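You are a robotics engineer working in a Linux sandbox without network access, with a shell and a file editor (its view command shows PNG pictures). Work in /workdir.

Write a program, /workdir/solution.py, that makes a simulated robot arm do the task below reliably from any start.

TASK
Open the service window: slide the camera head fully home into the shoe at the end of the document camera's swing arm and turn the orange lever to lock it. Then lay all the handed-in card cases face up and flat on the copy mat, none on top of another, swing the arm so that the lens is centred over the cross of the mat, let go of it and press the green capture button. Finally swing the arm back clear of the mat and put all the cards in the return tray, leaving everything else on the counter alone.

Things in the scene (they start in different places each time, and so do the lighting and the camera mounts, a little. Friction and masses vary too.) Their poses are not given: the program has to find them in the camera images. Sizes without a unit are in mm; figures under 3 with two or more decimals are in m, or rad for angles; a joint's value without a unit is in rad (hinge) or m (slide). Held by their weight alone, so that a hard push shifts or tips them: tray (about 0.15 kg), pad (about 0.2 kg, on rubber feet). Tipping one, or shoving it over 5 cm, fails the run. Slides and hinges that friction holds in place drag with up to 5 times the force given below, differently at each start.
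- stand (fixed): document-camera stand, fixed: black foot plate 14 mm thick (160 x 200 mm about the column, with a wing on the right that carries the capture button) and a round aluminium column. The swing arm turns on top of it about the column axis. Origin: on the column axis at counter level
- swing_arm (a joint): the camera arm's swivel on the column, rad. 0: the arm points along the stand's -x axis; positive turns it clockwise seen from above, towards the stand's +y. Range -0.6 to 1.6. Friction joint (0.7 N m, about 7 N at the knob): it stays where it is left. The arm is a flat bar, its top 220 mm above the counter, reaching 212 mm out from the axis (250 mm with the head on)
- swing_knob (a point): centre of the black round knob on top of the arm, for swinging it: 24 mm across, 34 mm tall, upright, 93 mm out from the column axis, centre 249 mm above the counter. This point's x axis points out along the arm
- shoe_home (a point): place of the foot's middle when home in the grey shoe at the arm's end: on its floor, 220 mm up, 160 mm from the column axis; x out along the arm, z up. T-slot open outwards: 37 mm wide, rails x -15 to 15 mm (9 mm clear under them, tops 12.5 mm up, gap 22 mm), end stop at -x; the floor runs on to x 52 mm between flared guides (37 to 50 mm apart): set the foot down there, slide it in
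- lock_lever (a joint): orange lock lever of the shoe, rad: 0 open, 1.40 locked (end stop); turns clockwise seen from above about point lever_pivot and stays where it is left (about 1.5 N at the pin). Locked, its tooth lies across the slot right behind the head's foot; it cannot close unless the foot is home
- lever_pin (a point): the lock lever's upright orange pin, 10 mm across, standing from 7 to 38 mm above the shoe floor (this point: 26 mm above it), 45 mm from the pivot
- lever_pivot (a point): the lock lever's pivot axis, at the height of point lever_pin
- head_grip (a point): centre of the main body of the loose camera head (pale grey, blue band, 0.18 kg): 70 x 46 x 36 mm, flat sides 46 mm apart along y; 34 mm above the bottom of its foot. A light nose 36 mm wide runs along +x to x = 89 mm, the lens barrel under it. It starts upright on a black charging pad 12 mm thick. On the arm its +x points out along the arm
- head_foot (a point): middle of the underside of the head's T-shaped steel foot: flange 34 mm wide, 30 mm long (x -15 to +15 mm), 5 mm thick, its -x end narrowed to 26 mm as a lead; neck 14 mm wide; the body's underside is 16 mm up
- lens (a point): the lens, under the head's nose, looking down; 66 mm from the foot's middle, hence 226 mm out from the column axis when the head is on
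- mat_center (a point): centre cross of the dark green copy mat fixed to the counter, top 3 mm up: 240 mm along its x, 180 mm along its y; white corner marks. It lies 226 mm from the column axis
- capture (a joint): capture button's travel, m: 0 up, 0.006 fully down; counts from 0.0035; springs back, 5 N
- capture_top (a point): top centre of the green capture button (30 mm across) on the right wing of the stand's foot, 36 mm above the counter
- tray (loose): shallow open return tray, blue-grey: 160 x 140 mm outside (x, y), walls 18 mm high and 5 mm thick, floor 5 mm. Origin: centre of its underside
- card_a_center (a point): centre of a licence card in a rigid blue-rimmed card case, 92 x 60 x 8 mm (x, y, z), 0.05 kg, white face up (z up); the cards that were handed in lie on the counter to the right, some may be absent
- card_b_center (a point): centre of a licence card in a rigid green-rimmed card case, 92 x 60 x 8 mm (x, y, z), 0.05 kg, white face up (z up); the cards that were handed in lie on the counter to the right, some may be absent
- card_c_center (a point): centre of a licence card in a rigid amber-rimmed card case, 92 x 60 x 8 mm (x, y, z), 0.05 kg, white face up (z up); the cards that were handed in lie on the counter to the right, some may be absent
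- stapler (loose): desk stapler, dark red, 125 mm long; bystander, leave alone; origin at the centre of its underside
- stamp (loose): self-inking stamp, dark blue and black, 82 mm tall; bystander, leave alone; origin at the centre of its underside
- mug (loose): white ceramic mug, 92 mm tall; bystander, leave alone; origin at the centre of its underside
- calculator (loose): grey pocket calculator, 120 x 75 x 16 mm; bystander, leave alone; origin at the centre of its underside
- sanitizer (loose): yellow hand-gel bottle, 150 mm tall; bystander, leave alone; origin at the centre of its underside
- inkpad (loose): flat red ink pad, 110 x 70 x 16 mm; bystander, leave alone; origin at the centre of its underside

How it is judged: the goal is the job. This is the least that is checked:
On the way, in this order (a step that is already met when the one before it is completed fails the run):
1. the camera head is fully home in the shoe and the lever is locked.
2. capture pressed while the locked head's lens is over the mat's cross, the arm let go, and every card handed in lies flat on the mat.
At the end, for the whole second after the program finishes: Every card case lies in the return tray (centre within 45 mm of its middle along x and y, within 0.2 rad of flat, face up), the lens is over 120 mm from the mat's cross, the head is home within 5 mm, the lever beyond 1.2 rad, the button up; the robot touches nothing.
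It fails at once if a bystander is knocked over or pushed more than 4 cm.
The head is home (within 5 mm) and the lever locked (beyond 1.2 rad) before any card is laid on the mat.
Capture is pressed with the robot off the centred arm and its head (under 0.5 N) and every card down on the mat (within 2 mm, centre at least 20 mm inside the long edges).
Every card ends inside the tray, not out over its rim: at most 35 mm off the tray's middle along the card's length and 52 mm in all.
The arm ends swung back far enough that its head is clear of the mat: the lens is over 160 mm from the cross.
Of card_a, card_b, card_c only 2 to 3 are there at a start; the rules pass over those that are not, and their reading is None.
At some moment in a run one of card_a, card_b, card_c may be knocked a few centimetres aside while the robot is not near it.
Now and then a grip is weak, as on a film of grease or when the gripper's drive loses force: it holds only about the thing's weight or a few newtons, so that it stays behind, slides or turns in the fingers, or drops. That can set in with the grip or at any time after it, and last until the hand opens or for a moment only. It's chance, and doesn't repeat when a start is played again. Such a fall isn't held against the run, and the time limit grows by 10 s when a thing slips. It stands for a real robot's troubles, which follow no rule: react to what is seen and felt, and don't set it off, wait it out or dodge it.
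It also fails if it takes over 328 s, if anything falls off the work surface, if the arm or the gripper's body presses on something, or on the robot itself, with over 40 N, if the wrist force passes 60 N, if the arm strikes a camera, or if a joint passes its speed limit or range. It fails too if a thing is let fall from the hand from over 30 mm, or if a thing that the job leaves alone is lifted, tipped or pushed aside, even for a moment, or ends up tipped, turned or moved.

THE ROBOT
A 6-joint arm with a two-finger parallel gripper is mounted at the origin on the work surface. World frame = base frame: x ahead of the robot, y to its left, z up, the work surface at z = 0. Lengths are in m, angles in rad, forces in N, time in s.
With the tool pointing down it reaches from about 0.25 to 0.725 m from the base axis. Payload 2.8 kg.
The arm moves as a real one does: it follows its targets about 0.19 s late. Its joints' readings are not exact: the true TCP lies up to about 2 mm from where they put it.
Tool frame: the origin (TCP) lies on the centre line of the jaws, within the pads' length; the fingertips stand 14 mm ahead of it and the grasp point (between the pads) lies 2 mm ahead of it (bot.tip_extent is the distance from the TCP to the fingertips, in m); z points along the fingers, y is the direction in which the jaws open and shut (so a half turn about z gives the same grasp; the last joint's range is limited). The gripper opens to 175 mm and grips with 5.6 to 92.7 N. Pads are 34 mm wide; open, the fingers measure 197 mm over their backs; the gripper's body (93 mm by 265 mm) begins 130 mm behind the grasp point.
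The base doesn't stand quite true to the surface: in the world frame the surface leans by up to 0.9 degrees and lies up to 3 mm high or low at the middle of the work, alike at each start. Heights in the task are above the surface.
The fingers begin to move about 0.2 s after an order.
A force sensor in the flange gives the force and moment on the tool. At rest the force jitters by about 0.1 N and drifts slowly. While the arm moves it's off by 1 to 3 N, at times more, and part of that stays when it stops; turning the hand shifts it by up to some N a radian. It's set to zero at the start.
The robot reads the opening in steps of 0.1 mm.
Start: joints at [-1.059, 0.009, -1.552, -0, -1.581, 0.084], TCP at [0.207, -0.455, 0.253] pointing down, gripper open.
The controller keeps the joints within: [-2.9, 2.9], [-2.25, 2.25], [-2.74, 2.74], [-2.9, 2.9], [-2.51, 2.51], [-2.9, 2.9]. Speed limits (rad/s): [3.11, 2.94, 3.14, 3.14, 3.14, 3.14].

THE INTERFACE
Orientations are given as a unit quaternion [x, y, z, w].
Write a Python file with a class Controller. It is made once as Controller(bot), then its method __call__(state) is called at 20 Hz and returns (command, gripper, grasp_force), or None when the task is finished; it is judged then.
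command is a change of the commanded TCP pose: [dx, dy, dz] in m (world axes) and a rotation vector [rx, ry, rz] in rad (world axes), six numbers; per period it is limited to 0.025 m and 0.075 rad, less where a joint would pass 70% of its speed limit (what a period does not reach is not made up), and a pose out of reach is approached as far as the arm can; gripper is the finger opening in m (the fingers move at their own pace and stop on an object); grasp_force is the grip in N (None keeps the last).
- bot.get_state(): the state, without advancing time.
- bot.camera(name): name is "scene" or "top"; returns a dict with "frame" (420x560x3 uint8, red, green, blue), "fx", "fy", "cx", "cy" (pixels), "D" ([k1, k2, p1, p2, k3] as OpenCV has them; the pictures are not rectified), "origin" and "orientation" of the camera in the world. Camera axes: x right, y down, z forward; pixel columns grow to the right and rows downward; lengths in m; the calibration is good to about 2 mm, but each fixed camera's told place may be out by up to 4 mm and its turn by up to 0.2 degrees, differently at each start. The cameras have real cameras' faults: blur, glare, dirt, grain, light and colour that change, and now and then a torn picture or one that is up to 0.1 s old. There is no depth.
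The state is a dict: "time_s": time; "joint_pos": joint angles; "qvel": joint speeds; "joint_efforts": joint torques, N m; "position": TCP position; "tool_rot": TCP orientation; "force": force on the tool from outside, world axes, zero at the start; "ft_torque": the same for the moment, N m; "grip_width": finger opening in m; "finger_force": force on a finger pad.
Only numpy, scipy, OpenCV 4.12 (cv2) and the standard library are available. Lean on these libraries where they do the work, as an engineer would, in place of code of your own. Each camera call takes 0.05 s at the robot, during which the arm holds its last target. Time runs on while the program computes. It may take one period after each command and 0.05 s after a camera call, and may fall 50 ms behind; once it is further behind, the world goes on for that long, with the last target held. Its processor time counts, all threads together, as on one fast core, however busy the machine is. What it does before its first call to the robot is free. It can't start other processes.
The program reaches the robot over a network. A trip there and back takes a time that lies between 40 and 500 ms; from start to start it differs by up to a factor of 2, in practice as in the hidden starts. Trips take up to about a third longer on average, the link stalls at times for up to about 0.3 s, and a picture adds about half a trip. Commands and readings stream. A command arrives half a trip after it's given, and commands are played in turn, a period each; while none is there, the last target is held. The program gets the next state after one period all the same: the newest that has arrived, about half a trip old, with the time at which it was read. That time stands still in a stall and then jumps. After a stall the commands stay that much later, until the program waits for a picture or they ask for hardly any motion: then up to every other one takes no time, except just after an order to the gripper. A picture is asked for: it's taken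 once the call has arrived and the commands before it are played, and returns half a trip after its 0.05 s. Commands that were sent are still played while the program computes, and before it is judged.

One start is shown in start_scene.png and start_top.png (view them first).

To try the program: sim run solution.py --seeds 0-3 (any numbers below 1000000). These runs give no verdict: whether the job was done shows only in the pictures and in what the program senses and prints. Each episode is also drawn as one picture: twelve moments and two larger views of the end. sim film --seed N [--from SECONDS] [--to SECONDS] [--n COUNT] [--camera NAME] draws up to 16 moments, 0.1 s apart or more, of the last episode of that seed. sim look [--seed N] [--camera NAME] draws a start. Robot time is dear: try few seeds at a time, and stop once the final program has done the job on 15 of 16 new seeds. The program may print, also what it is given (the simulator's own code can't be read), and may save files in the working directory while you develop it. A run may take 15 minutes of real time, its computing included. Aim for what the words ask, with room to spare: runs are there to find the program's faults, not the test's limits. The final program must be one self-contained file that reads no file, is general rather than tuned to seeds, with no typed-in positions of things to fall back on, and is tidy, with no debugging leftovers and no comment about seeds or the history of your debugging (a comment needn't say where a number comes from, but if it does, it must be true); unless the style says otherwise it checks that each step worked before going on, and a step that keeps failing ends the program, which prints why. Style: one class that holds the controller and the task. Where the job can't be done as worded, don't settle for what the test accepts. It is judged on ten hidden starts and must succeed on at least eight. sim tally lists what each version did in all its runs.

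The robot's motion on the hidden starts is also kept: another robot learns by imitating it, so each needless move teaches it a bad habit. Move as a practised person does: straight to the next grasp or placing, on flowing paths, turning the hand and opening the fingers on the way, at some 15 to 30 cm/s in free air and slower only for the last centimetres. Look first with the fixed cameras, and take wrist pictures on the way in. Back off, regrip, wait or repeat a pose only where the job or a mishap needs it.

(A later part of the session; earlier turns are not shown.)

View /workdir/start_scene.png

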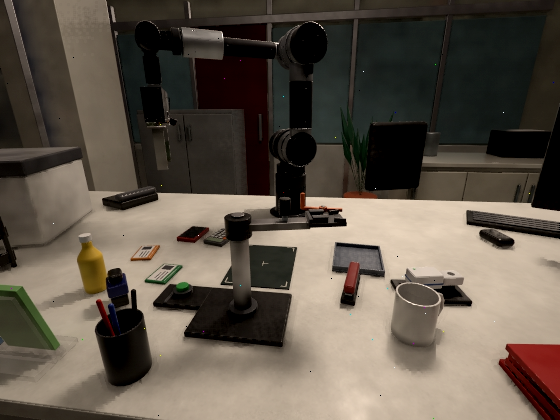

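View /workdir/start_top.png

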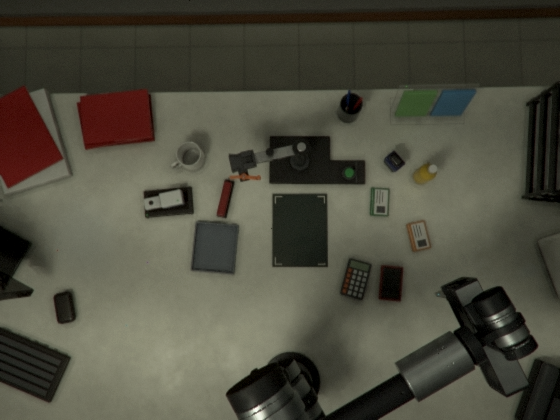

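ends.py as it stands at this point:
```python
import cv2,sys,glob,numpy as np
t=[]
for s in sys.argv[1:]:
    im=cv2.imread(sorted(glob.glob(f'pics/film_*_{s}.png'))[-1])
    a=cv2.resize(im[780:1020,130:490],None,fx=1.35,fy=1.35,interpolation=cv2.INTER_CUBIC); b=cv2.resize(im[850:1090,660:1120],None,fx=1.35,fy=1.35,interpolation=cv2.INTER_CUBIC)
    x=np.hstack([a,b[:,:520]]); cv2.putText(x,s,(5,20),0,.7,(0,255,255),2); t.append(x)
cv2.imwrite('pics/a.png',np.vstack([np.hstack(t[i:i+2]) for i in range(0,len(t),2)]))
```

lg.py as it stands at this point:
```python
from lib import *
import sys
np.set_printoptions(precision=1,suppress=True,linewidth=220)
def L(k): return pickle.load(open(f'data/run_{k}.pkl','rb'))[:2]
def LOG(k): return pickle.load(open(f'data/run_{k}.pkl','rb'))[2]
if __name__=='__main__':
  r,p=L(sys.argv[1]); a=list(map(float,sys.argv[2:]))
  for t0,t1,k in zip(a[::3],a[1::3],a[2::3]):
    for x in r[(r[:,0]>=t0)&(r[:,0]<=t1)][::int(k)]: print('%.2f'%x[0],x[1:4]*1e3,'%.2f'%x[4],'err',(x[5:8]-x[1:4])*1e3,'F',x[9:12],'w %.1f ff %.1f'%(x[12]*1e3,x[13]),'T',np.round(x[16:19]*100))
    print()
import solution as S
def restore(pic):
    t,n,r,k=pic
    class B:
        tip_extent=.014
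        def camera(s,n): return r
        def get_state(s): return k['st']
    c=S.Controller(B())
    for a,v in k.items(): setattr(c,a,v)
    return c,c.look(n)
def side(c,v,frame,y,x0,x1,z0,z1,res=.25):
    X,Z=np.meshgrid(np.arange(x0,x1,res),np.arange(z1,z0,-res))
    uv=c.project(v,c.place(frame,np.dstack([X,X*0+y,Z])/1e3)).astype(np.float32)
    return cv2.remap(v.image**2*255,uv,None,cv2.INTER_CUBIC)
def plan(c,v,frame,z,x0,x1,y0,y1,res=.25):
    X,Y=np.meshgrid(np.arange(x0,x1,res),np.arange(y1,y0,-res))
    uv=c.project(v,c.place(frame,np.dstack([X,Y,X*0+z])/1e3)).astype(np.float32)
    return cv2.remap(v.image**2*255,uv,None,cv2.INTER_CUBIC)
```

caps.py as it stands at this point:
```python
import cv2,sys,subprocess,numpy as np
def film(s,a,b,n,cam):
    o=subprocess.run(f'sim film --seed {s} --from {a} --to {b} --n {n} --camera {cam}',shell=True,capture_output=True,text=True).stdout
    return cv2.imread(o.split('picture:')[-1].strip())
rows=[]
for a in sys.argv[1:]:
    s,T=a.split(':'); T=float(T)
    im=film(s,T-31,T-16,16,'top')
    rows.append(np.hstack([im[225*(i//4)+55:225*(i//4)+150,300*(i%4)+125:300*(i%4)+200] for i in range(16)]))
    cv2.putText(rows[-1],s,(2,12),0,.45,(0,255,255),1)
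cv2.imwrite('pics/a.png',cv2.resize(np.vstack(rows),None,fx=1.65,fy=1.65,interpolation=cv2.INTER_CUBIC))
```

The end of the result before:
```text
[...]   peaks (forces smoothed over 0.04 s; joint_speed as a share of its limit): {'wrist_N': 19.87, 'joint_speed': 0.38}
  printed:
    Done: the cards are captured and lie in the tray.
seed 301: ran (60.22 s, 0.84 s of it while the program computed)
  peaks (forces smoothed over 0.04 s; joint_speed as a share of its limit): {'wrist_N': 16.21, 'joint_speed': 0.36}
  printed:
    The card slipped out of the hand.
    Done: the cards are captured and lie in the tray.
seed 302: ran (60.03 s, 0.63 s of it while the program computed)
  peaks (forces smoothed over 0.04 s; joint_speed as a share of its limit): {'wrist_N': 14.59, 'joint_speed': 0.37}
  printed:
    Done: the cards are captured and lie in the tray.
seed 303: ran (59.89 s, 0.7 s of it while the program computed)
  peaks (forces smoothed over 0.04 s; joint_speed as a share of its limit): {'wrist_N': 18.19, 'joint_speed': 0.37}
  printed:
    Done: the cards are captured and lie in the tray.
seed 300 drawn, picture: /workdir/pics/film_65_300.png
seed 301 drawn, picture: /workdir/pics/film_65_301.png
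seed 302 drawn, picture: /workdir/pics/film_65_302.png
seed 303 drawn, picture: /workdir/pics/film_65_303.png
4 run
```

```bash
cd /workdir && sim run solution.py --seeds 304-307 | tee r2.txt; python3 caps.py $(cat r1.txt r2.txt | sed -n 's/^seed \([0-9]*\): ran (\([0-9.]*\) s.*/\1:\2/p'); cp pics/a.png pics/b.png; python3 ends.py 300 301 302 303 304 305 306 307
```

View /workdir/pics/a.png

View /workdir/pics/b.png

```text
seed 304: ran (65.89 s, 0.59 s of it while the program computed)
  peaks (forces smoothed over 0.04 s; joint_speed as a share of its limit): {'wrist_N': 17.2, 'joint_speed': 0.37}
  printed:
    The head has shifted in the fingers.
    Done: the cards are captured and lie in the tray.
seed 305: ran (79.13 s, 0.9 s of it while the program computed)
  peaks (forces smoothed over 0.04 s; joint_speed as a share of its limit): {'wrist_N': 17.39, 'joint_speed': 0.37}
  printed:
    A card has been moved.
    The card slipped out of the hand.
    The lens is off the cross.
    Done: the cards are captured and lie in the tray.
seed 306: ran (72.06 s, 0.82 s of it while the program computed)
  peaks (forces smoothed over 0.04 s; joint_speed as a share of its limit): {'wrist_N': 18.65, 'joint_speed': 0.36}
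  printed:
    The card slipped out of the hand.
    Done: the cards are captured and lie in the tray.
seed 307: ran (60.78 s, 0.92 s of it while the program computed)
  peaks (forces smoothed over 0.04 s; joint_speed as a share of its limit): {'wrist_N': 21.76, 'joint_speed': 0.35}
  printed:
    Done: the cards are captured and lie in the tray.
seed 304 drawn, picture: /workdir/pics/film_69_304.png
seed 305 drawn, picture: /workdir/pics/film_69_305.png
seed 306 drawn, picture: /workdir/pics/film_69_306.png
seed 307 drawn, picture: /workdir/pics/film_69_307.png
4 run
```

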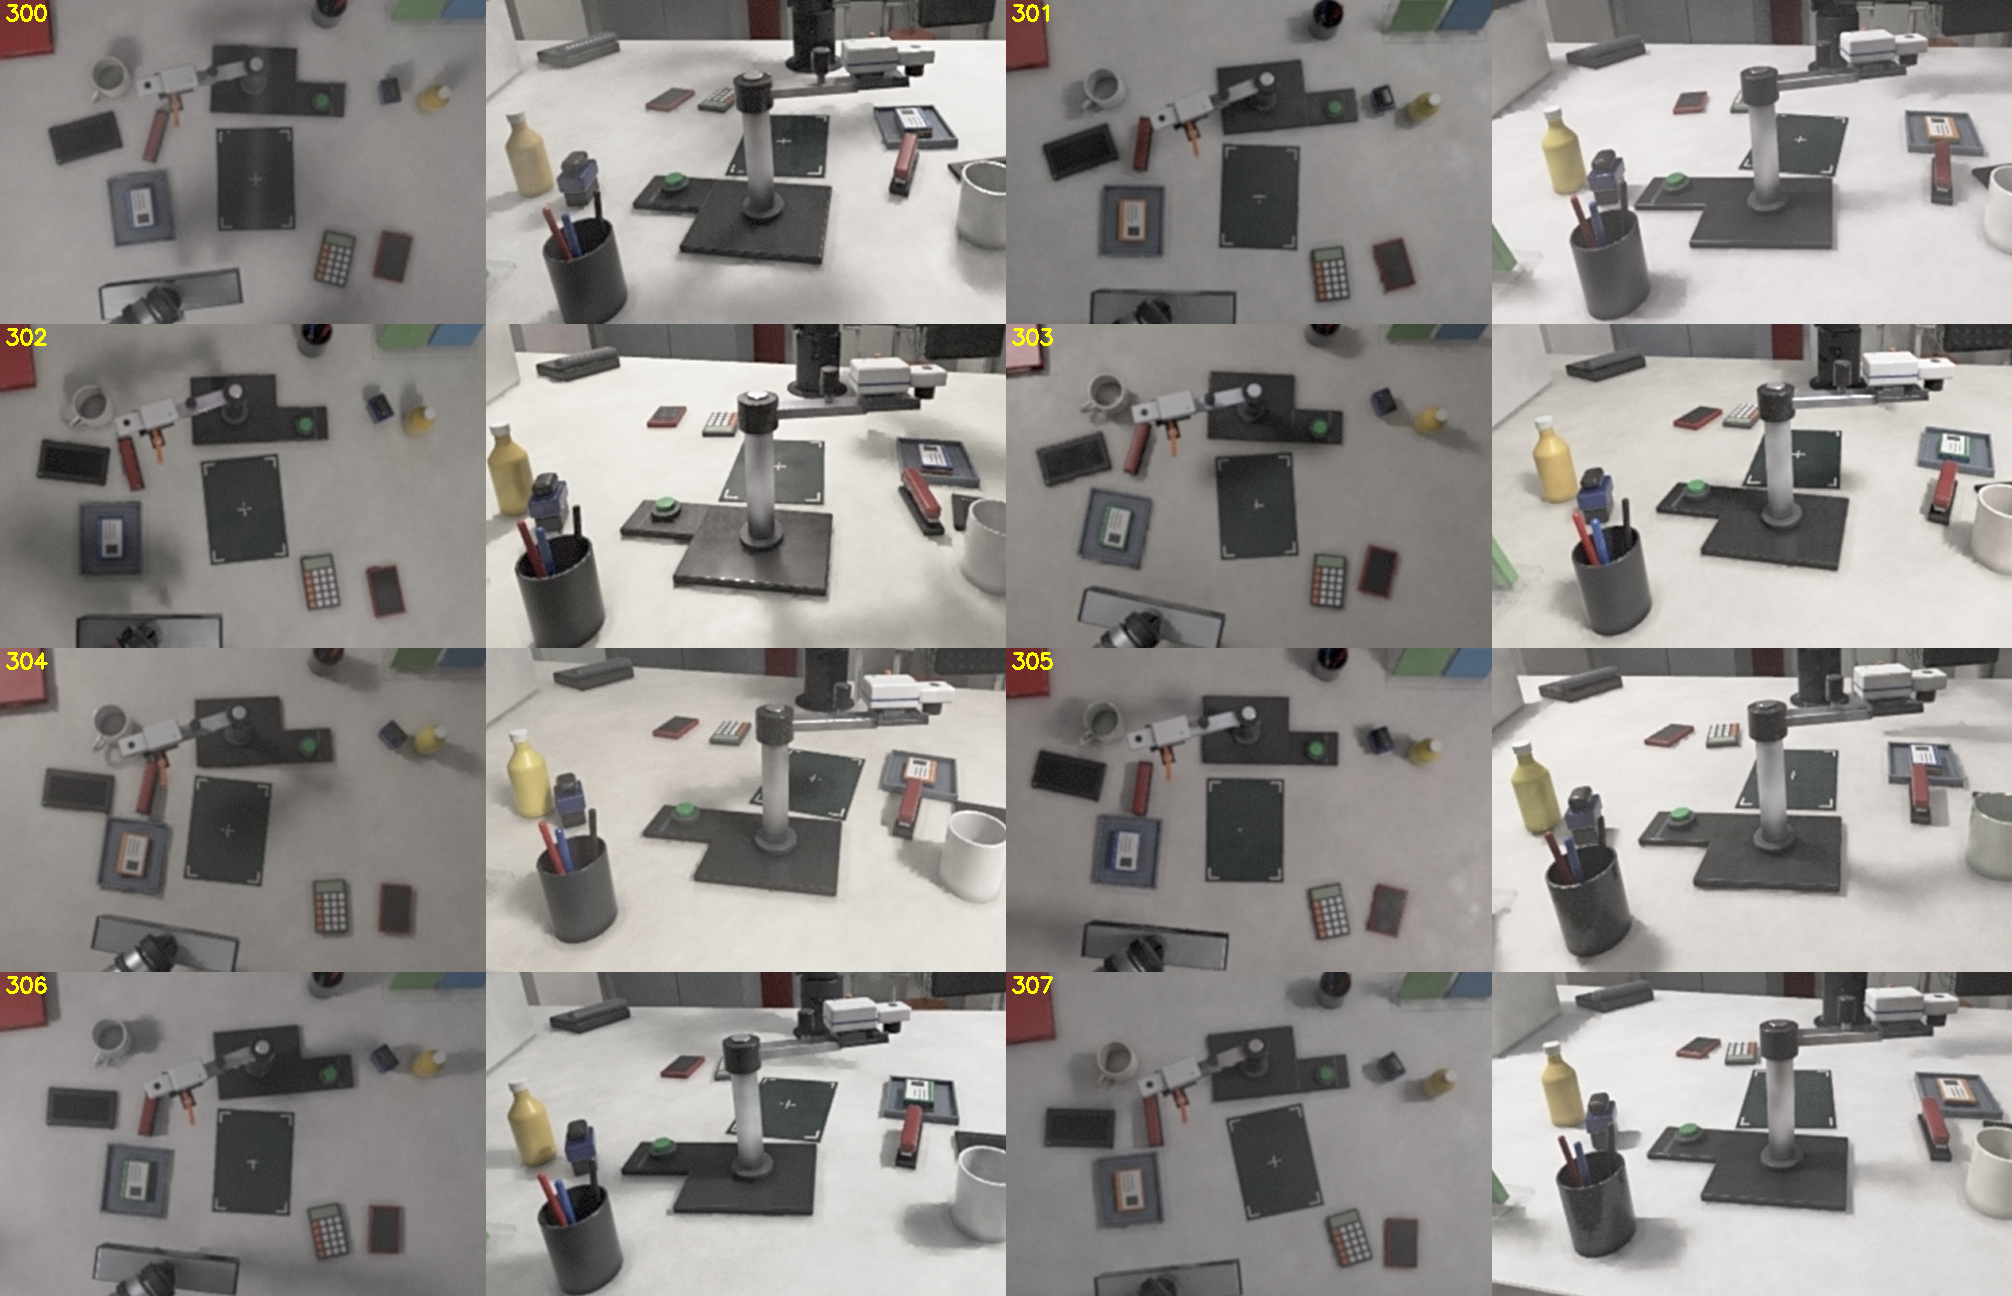

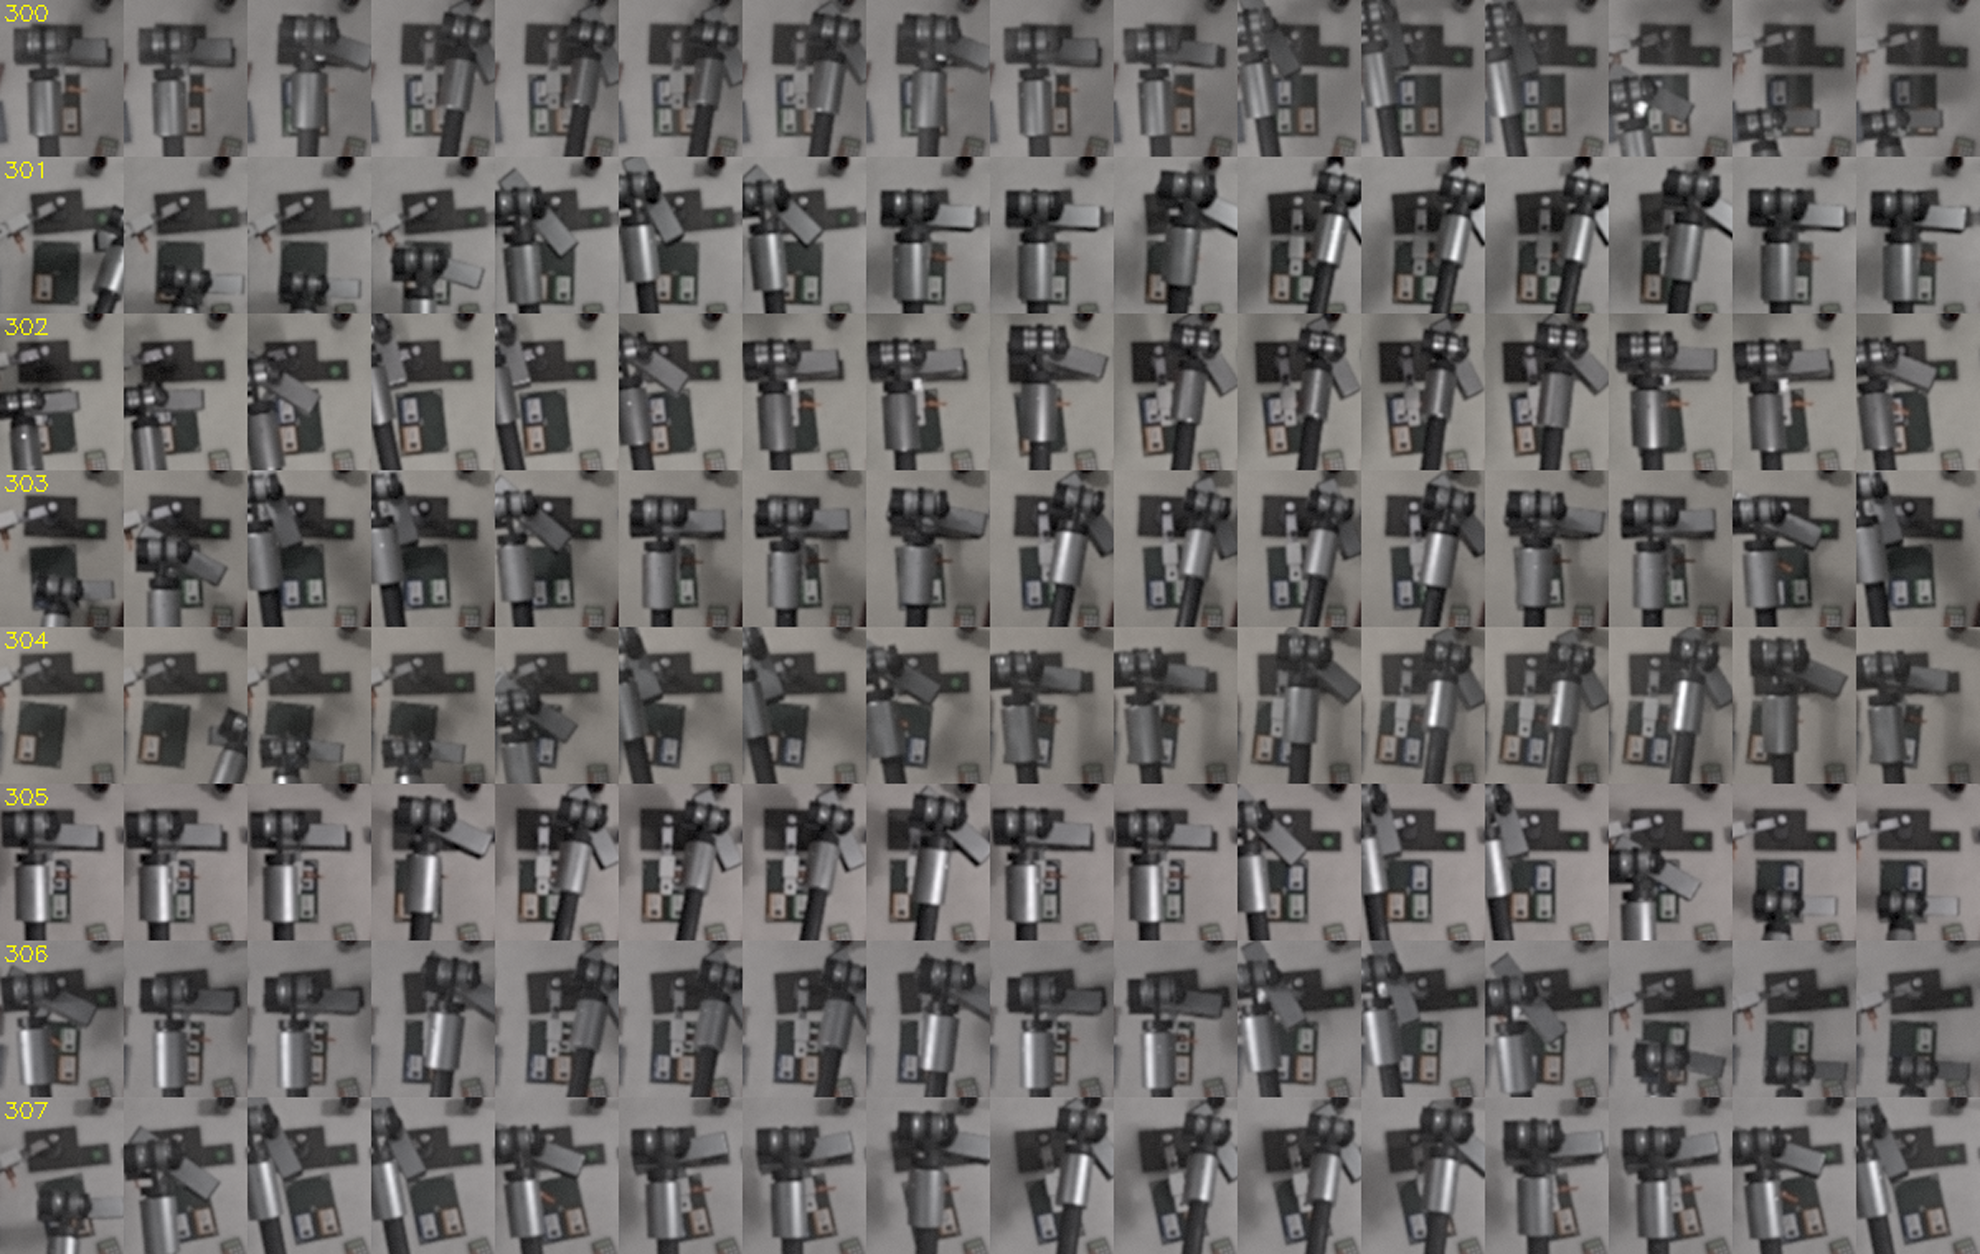

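```bash
cd /workdir && sim run solution.py --seeds 308-311 | tee r3.txt; sim run solution.py --seeds 312-315 | tee r4.txt; python3 caps.py $(cat r3.txt r4.txt | sed -n 's/^seed \([0-9]*\): ran (\([0-9.]*\) s.*/\1:\2/p'); cp pics/a.png pics/b.png; python3 ends.py 308 309 310 311 312 313 314 315
```

View /workdir/pics/a.png

View /workdir/pics/b.png

```text
seed 308: ran (59.56 s, 0.74 s of it while the program computed)
  peaks (forces smoothed over 0.04 s; joint_speed as a share of its limit): {'wrist_N': 15.93, 'joint_speed': 0.38}
  printed:
    A card has been moved.
    Done: the cards are captured and lie in the tray.
seed 309: ran (95.12 s, 1.3 s of it while the program computed)
  peaks (forces smoothed over 0.04 s; joint_speed as a share of its limit): {'wrist_N': 17.75, 'joint_speed': 0.47}
  printed:
    A card has been moved.
    A card has left its place on the mat.
    A card has been moved.
    Done: the cards are captured and lie in the tray.
seed 310: ran (71.51 s, 0.78 s of it while the program computed)
  peaks (forces smoothed over 0.04 s; joint_speed as a share of its limit): {'wrist_N': 19.94, 'joint_speed': 0.37}
  printed:
    Done: the cards are captured and lie in the tray.
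seed 311: ran (82.73 s, 0.92 s of it while the program computed)
  peaks (forces smoothed over 0.04 s; joint_speed as a share of its limit): {'wrist_N': 15.6, 'joint_speed': 0.37}
  printed:
    A card has been moved.
    A card has left its place on the mat.
    Done: the cards are captured and lie in the tray.
seed 308 drawn, picture: /workdir/pics/film_73_308.png
seed 309 drawn, picture: /workdir/pics/film_73_309.png
seed 310 drawn, picture: /workdir/pics/film_73_310.png
seed 311 drawn, picture: /workdir/pics/film_73_311.png
4 run
seed 312: ran (58.84 s, 0.74 s of it while the program computed)
  peaks (forces smoothed over 0.04 s; joint_speed as a share of its limit): {'wrist_N': 13.57, 'joint_speed': 0.38}
  printed:
    A card has been moved.
    Done: the cards are captured and lie in the tray.
seed 313: ran (65.46 s, 0.98 s of it while the program computed)
  peaks (forces smoothed over 0.04 s; joint_speed as a share of its limit): {'wrist_N': 20.73, 'joint_speed': 0.37}
  printed:
    The card slipped out of the hand.
    A card has been moved.
    A card sticks out of the stack.
    Done: the cards are captured and lie in the tray.
seed 314: ran (88.22 s, 0.89 s of it while the program computed)
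  peaks (forces smoothed over 0.04 s; joint_speed as a share of its limit): {'wrist_N': 13.92, 'joint_speed': 0.38}
  printed:
    A card has been moved.
    A card has left its place on the mat.
    Done: the cards are captured and lie in the tray.
seed 315: ran (140.53 s, 1.61 s of it while the program computed)
  peaks (forces smoothed over 0.04 s; joint_speed as a share of its limit): {'wrist_N': 59.47, 'joint_speed': 0.45}
  printed:
    A card sticks out of the stack.
    Little room beside the card: feeling the way down.
    The card slipped out of the hand.
    A card sticks out of the stack.
    The card slipped out of the hand.
    Little room beside the card: feeling the way down.
    A card has been moved.
    Little room beside the card: feeling the way down.
    The card slipped out of the hand.
    Little room beside the card: feeling the way down.
    The card slipped out of the hand.
    Little room beside the card: feeling the way down.
    The card slipped out of the hand.
    Little room beside the card: feeling the way down.
    The card slipped out of the hand.
    Little room beside the card: feeling the way down.
    The card slipped out of the hand.
    Little room beside the card: feeling the way down.
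    The card slipped out of the hand.
    Little room beside the card: feeling the way down.
    The card slipped out of the hand.
    Little room beside the card: feeling the way down.
    The card slipped out of the hand.
    Stopped: the cards keep slipping.
seed 312 drawn, picture: /workdir/pics/film_77_312.png
seed 313 drawn, picture: /workdir/pics/film_77_313.png
seed 314 drawn, picture: /workdir/pics/film_77_314.png
seed 315 drawn, picture: /workdir/pics/film_77_315.png
4 run
```

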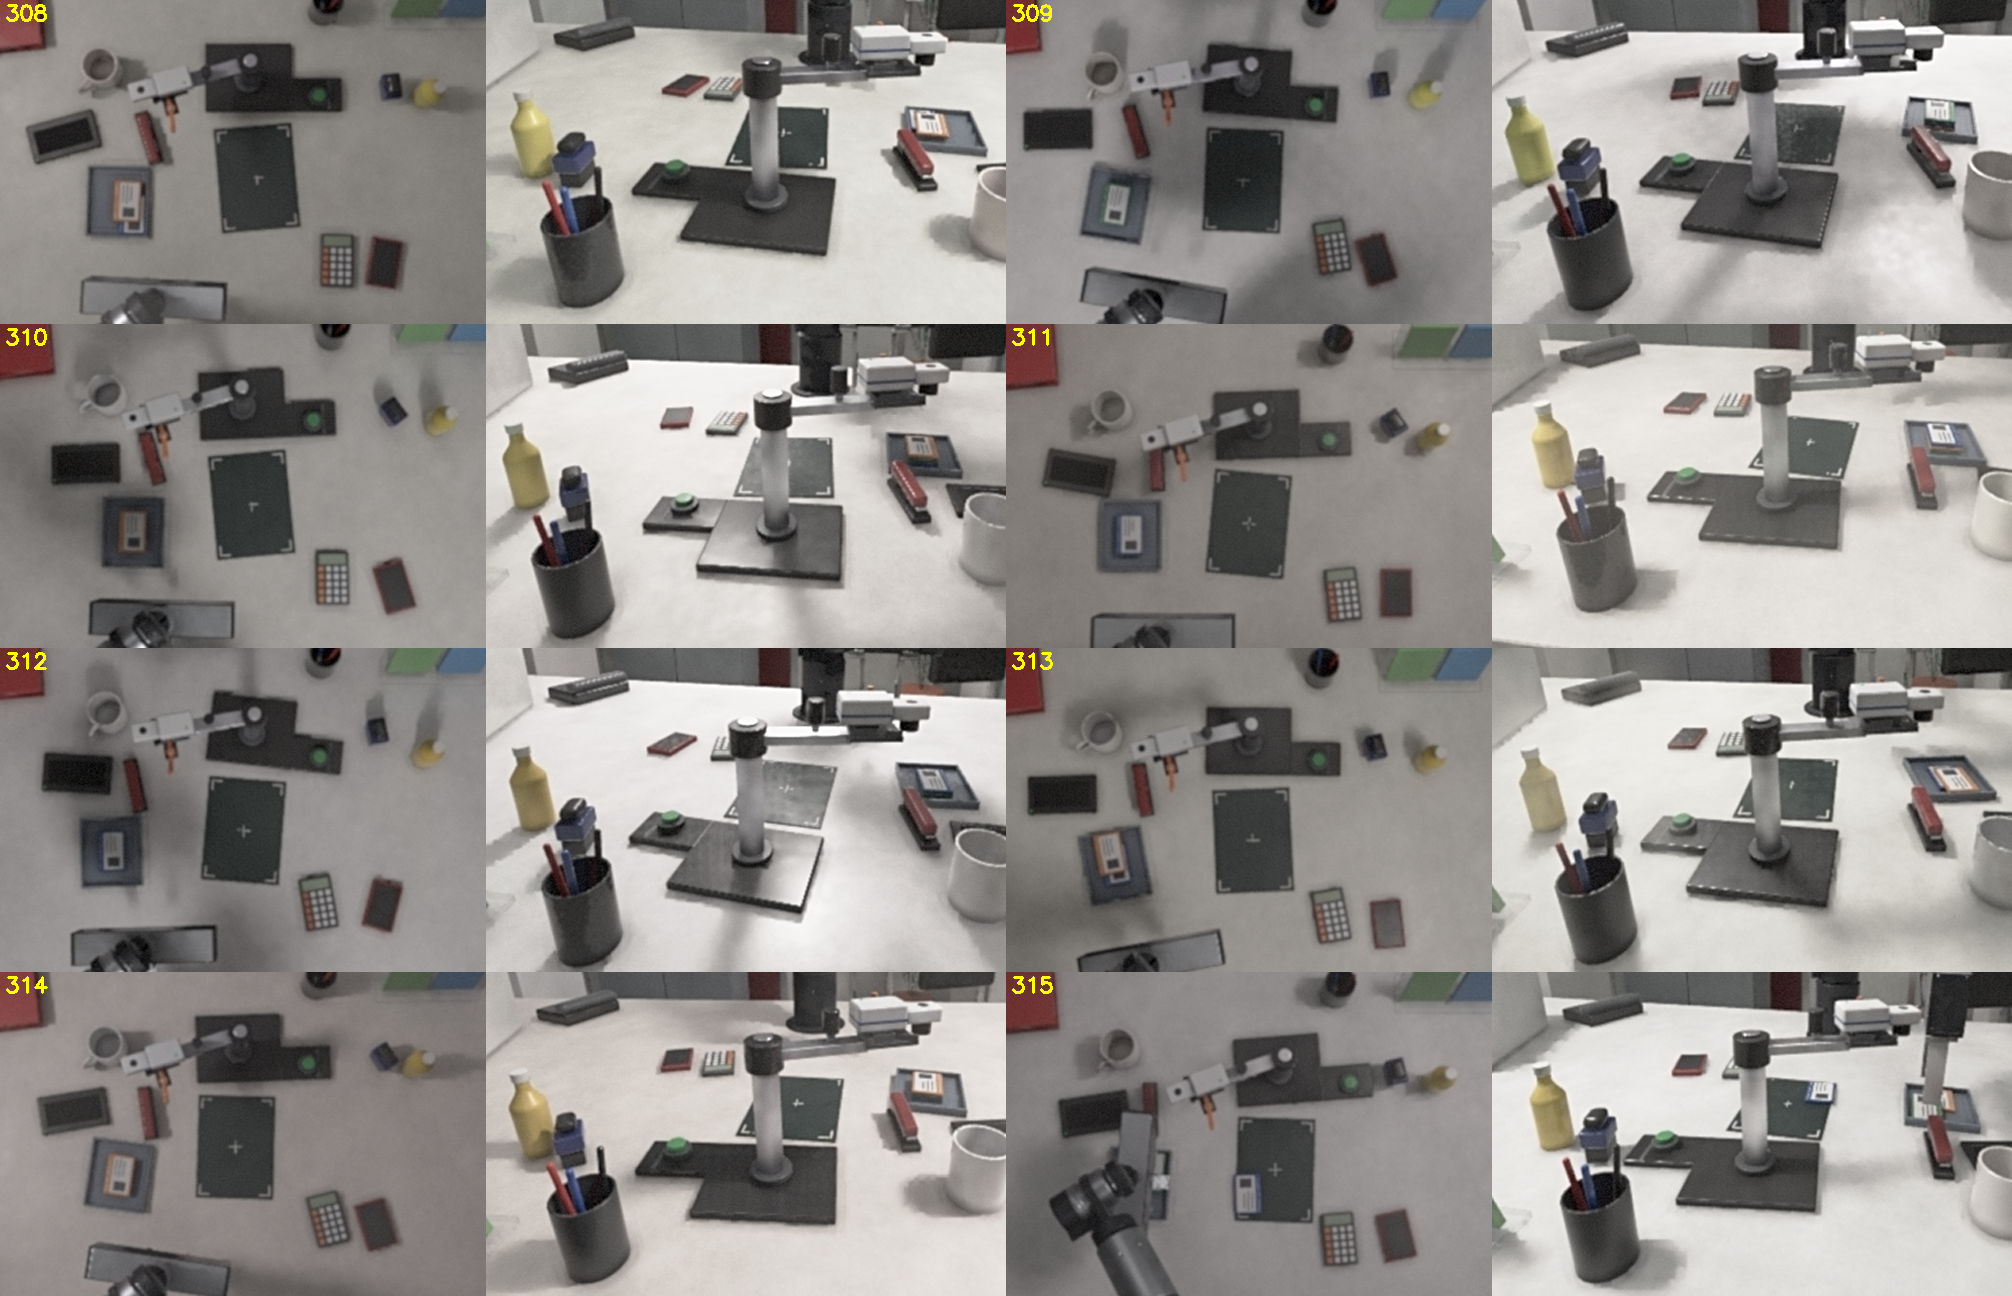

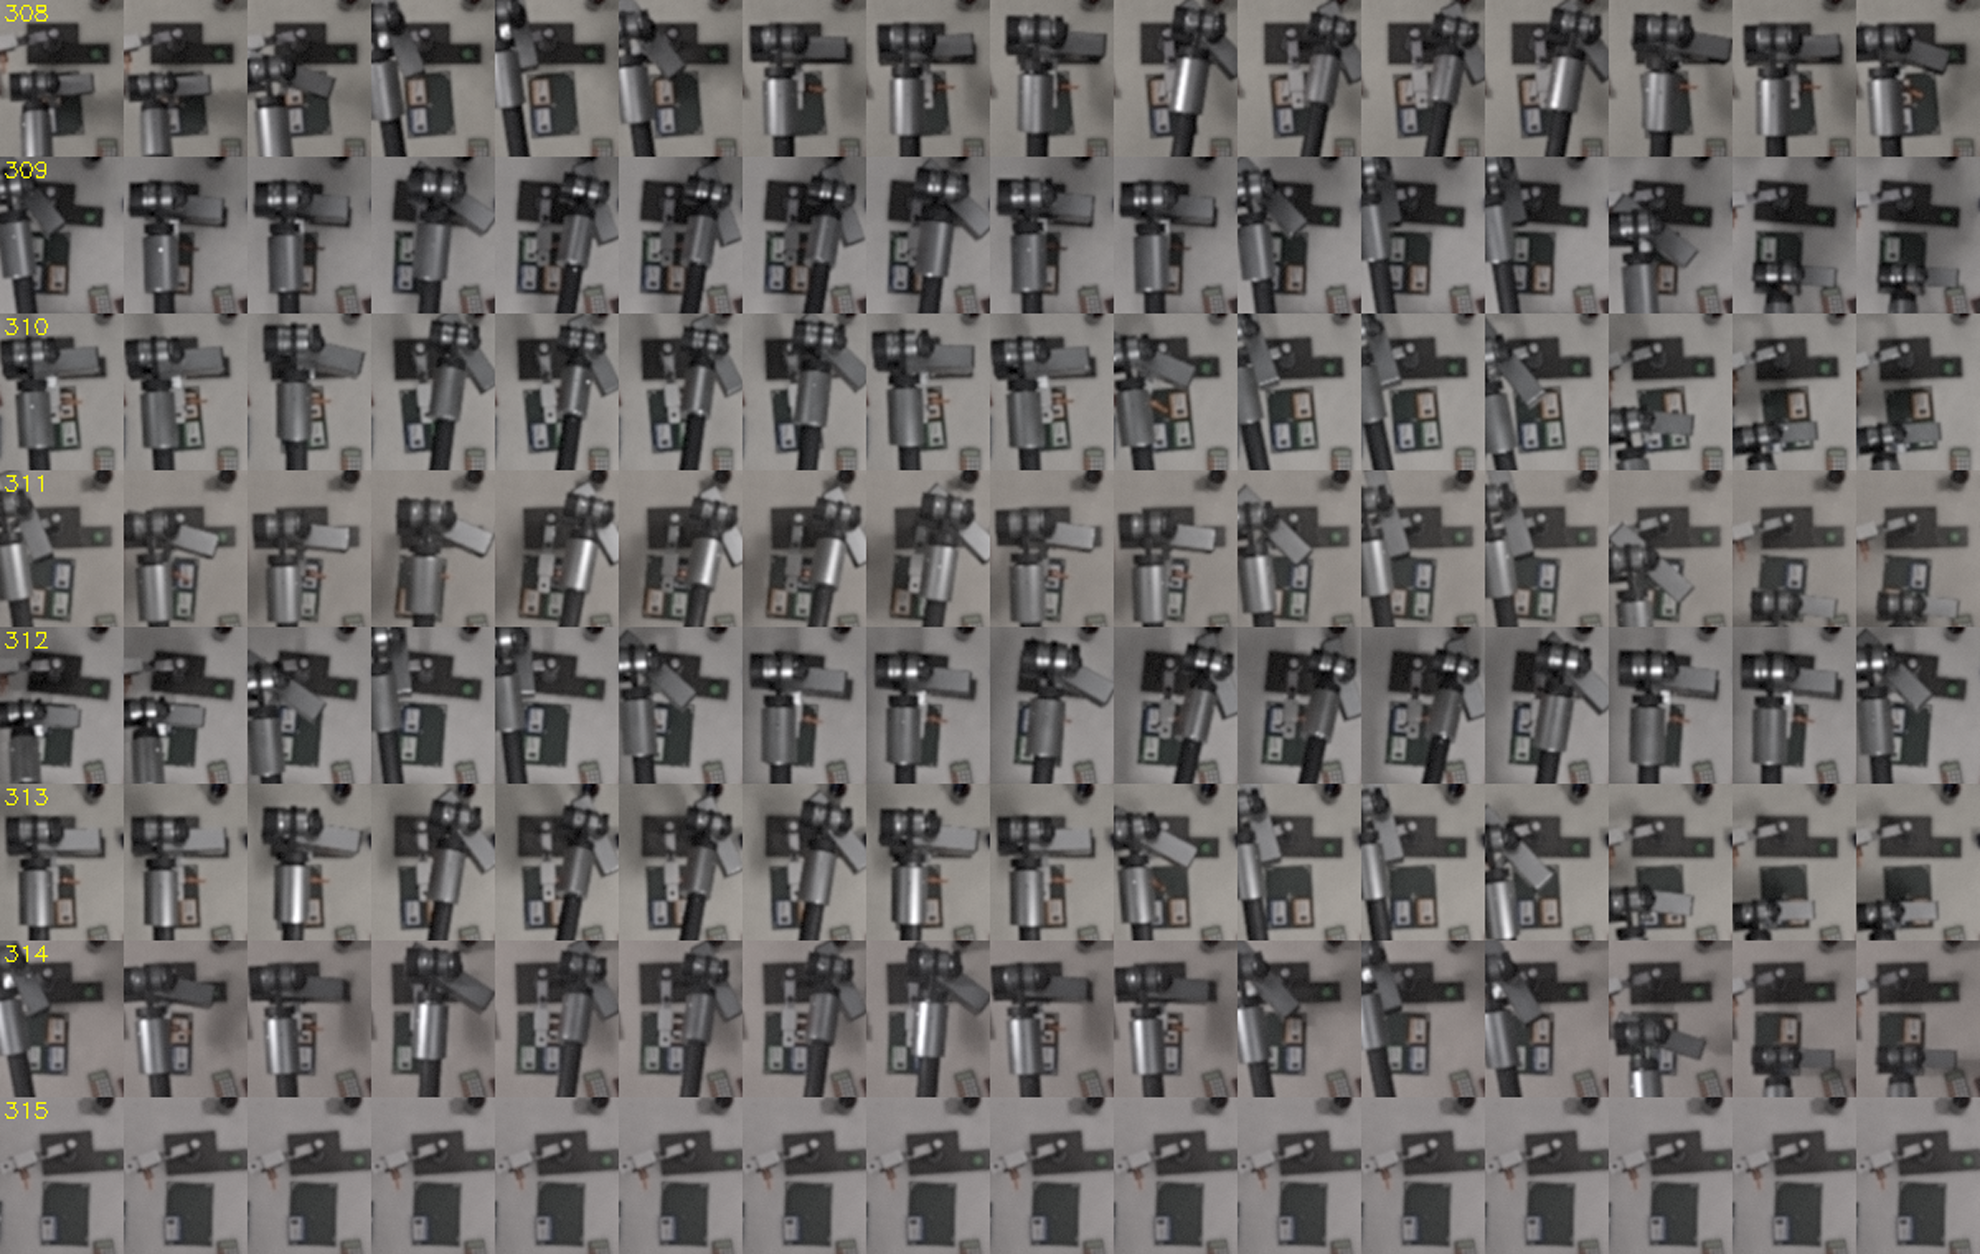

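```bash
cd /workdir && python3 - <<'EOF'
import cv2,numpy as np,glob,subprocess
rows=[]
for s in ('308','313'):
    im=cv2.imread(sorted(glob.glob(f'pics/film_*_{s}.png'))[-1])
    rows+= [cv2.resize(im[890:980,168:258],None,fx=5,fy=5,interpolation=cv2.INTER_CUBIC),cv2.resize(im[900:990,950:1040],None,fx=5,fy=5,interpolation=cv2.INTER_CUBIC)]
cv2.imwrite('pics/a.png',np.hstack(rows))
out=[]
for cam,(y0,x0) in (('top',(105,88)),('scene',(112,172))):
    o=subprocess.run(f'sim film --seed 315 --from 58 --to 88 --n 16 --camera {cam}',shell=True,capture_output=True,text=True).stdout
    im=cv2.imread(o.split('picture:')[-1].strip())
    t=[im[225*(i//4)+y0:225*(i//4)+y0+48,300*(i%4)+x0:300*(i%4)+x0+48] for i in range(16)]
    out+=[np.hstack(t[:8]),np.hstack(t[8:])]
cv2.imwrite('pics/b.png',cv2.resize(np.vstack([out[0],out[2],out[1],out[3]]),None,fx=5,fy=5,interpolation=cv2.INTER_CUBIC))
EOF
md5sum solution.py; sim tally | tail -15
```

View /workdir/pics/a.png

View /workdir/pics/b.png

```text
65acb580ca0f743898cb7fbfe8ac2d66  solution.py
versions 1-11: 35 runs
version 12, devf.py: 1 runs, on seeds 5; peak wrist force 16 N, highest fall 31 mm, largest shift of a thing to be left alone 0 mm
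version 13, devf.py: 1 runs, on seeds 6; peak wrist force 5 N, highest fall 99 mm, largest shift of a thing to be left alone 74 mm
version 14, devf.py: 1 runs, on seeds 7; peak wrist force 15 N, highest fall 0 mm, largest shift of a thing to be left alone 0 mm
version 15, devf.py: 1 runs, on seeds 8; peak wrist force 17 N, highest fall 21 mm, largest shift of a thing to be left alone 0 mm
version 16, solution.py: 8 runs, on seeds 100-107; peak wrist force 20 N, highest fall 0 mm, largest shift of a thing to be left alone 0 mm
version 17, dev.py: 1 runs, on seeds 107; peak wrist force 17 N, highest fall 0 mm, largest shift of a thing to be left alone 0 mm
version 18, dev.py: 1 runs, on seeds 107; peak wrist force 17 N, highest fall 1 mm, largest shift of a thing to be left alone 0 mm
version 19, devf.py: 2 runs, on seeds 101; peak wrist force 14 N, highest fall 2 mm, largest shift of a thing to be left alone 0 mm
version 20, devf.py: 1 runs, on seeds 101; peak wrist force 16 N, highest fall 0 mm, largest shift of a thing to be left alone 0 mm
version 21, solution.py: 8 runs, on seeds 200-207; peak wrist force 21 N, highest fall 0 mm, largest shift of a thing to be left alone 3 mm
version 22, dev.py: 1 runs, on seeds 203; peak wrist force 20 N, highest fall 1 mm, largest shift of a thing to be left alone 2 mm
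version 23, solution.py as it stands: 16 runs, on seeds 300-315; peak wrist force 60 N, highest fall 4 mm, largest shift of a thing to be left alone 6 mm
```

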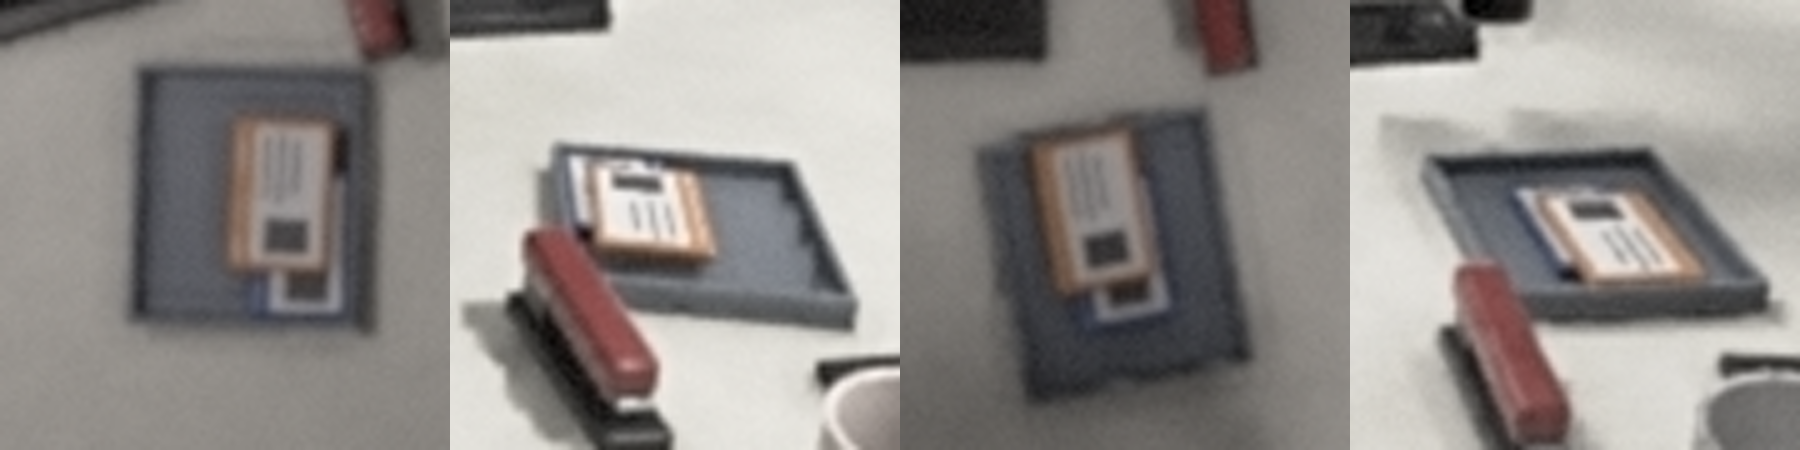

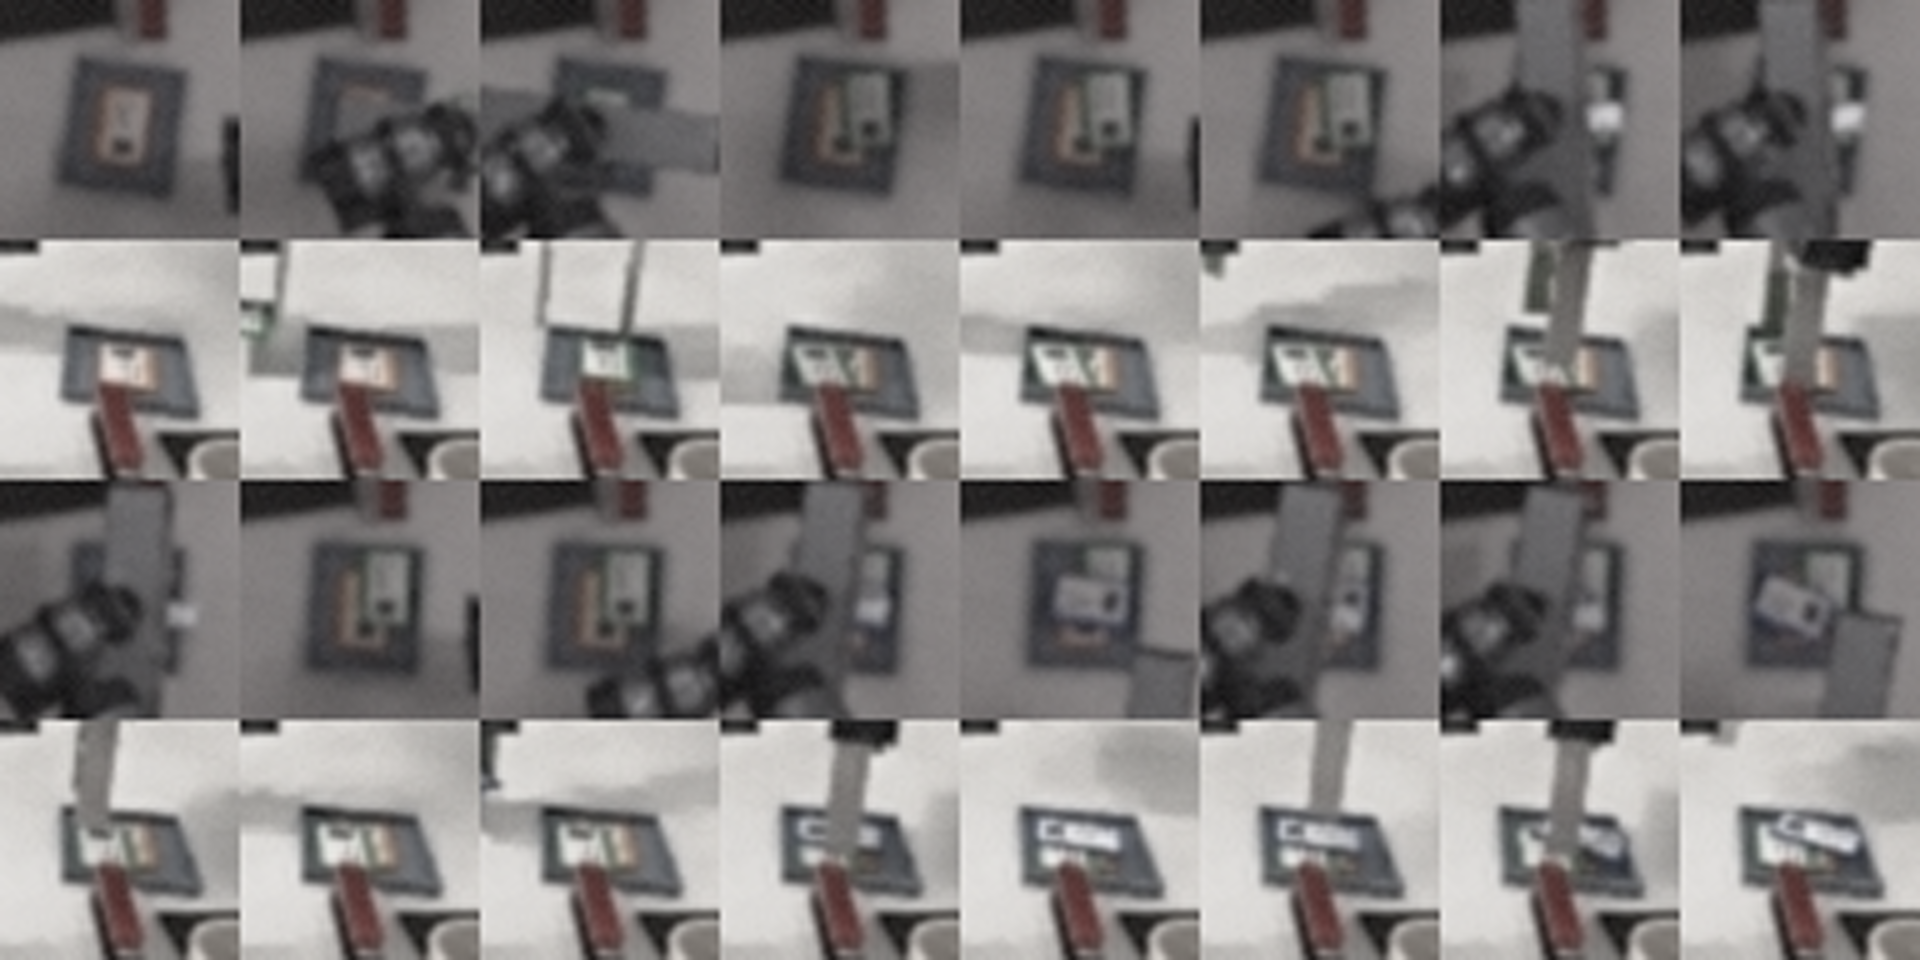

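```bash
cd /workdir && cat > shift.py <<'EOF'
import cv2,sys,subprocess,numpy as np,re
T={}
for f in ('r1.txt','r2.txt','r3.txt','r4.txt'): T.update({a:float(b) for a,b in re.findall(r'seed (\d+): ran \(([\d.]+) s',open(f).read())})
def film(s,a,b,n,cam):
    o=subprocess.run(f'sim film --seed {s} --from {a} --to {b} --n {n} --camera {cam}',shell=True,capture_output=True,text=True).stdout
    return cv2.imread(o.split('picture:')[-1].strip())
if __name__=='__main__':
  t=[]
  for s,e in T.items():
    im=film(s,0,e,2,'top'); h,w=im.shape[:2]; print(s,im.shape)
    cv2.imwrite(f'data/se_{s}.png',im)
EOF
python3 shift.py; python3 - <<'EOF'
from lg import *
r,p=L('419522'); tops=[x for x in p if x[1]=='top']
def g(x):
    a=np.log(x[2]['frame'].astype(np.float32).mean(2)+10); return a-cv2.GaussianBlur(a,(0,0),15)
a=g(tops[0]); t=[]
for x in (tops[3],tops[-1]):
    print(x[0]); b=g(x); t.append(cv2.resize((np.dstack([a,a,b])*130+150).clip(0,255).astype(np.uint8)[110:310,120:460],None,fx=2.8,fy=2.8,interpolation=cv2.INTER_CUBIC))
cv2.imwrite('pics/a.png',np.hstack(t))
EOF
```

View /workdir/pics/a.png

```text
300 (450, 1200, 3)
301 (450, 1200, 3)
302 (450, 1200, 3)
303 (450, 1200, 3)
304 (450, 1200, 3)
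305 (450, 1200, 3)
306 (450, 1200, 3)
307 (450, 1200, 3)
308 (450, 1200, 3)
309 (450, 1200, 3)
310 (450, 1200, 3)
311 (450, 1200, 3)
312 (450, 1200, 3)
313 (450, 1200, 3)
314 (450, 1200, 3)
315 (450, 1200, 3)
16.975
65.8667
```

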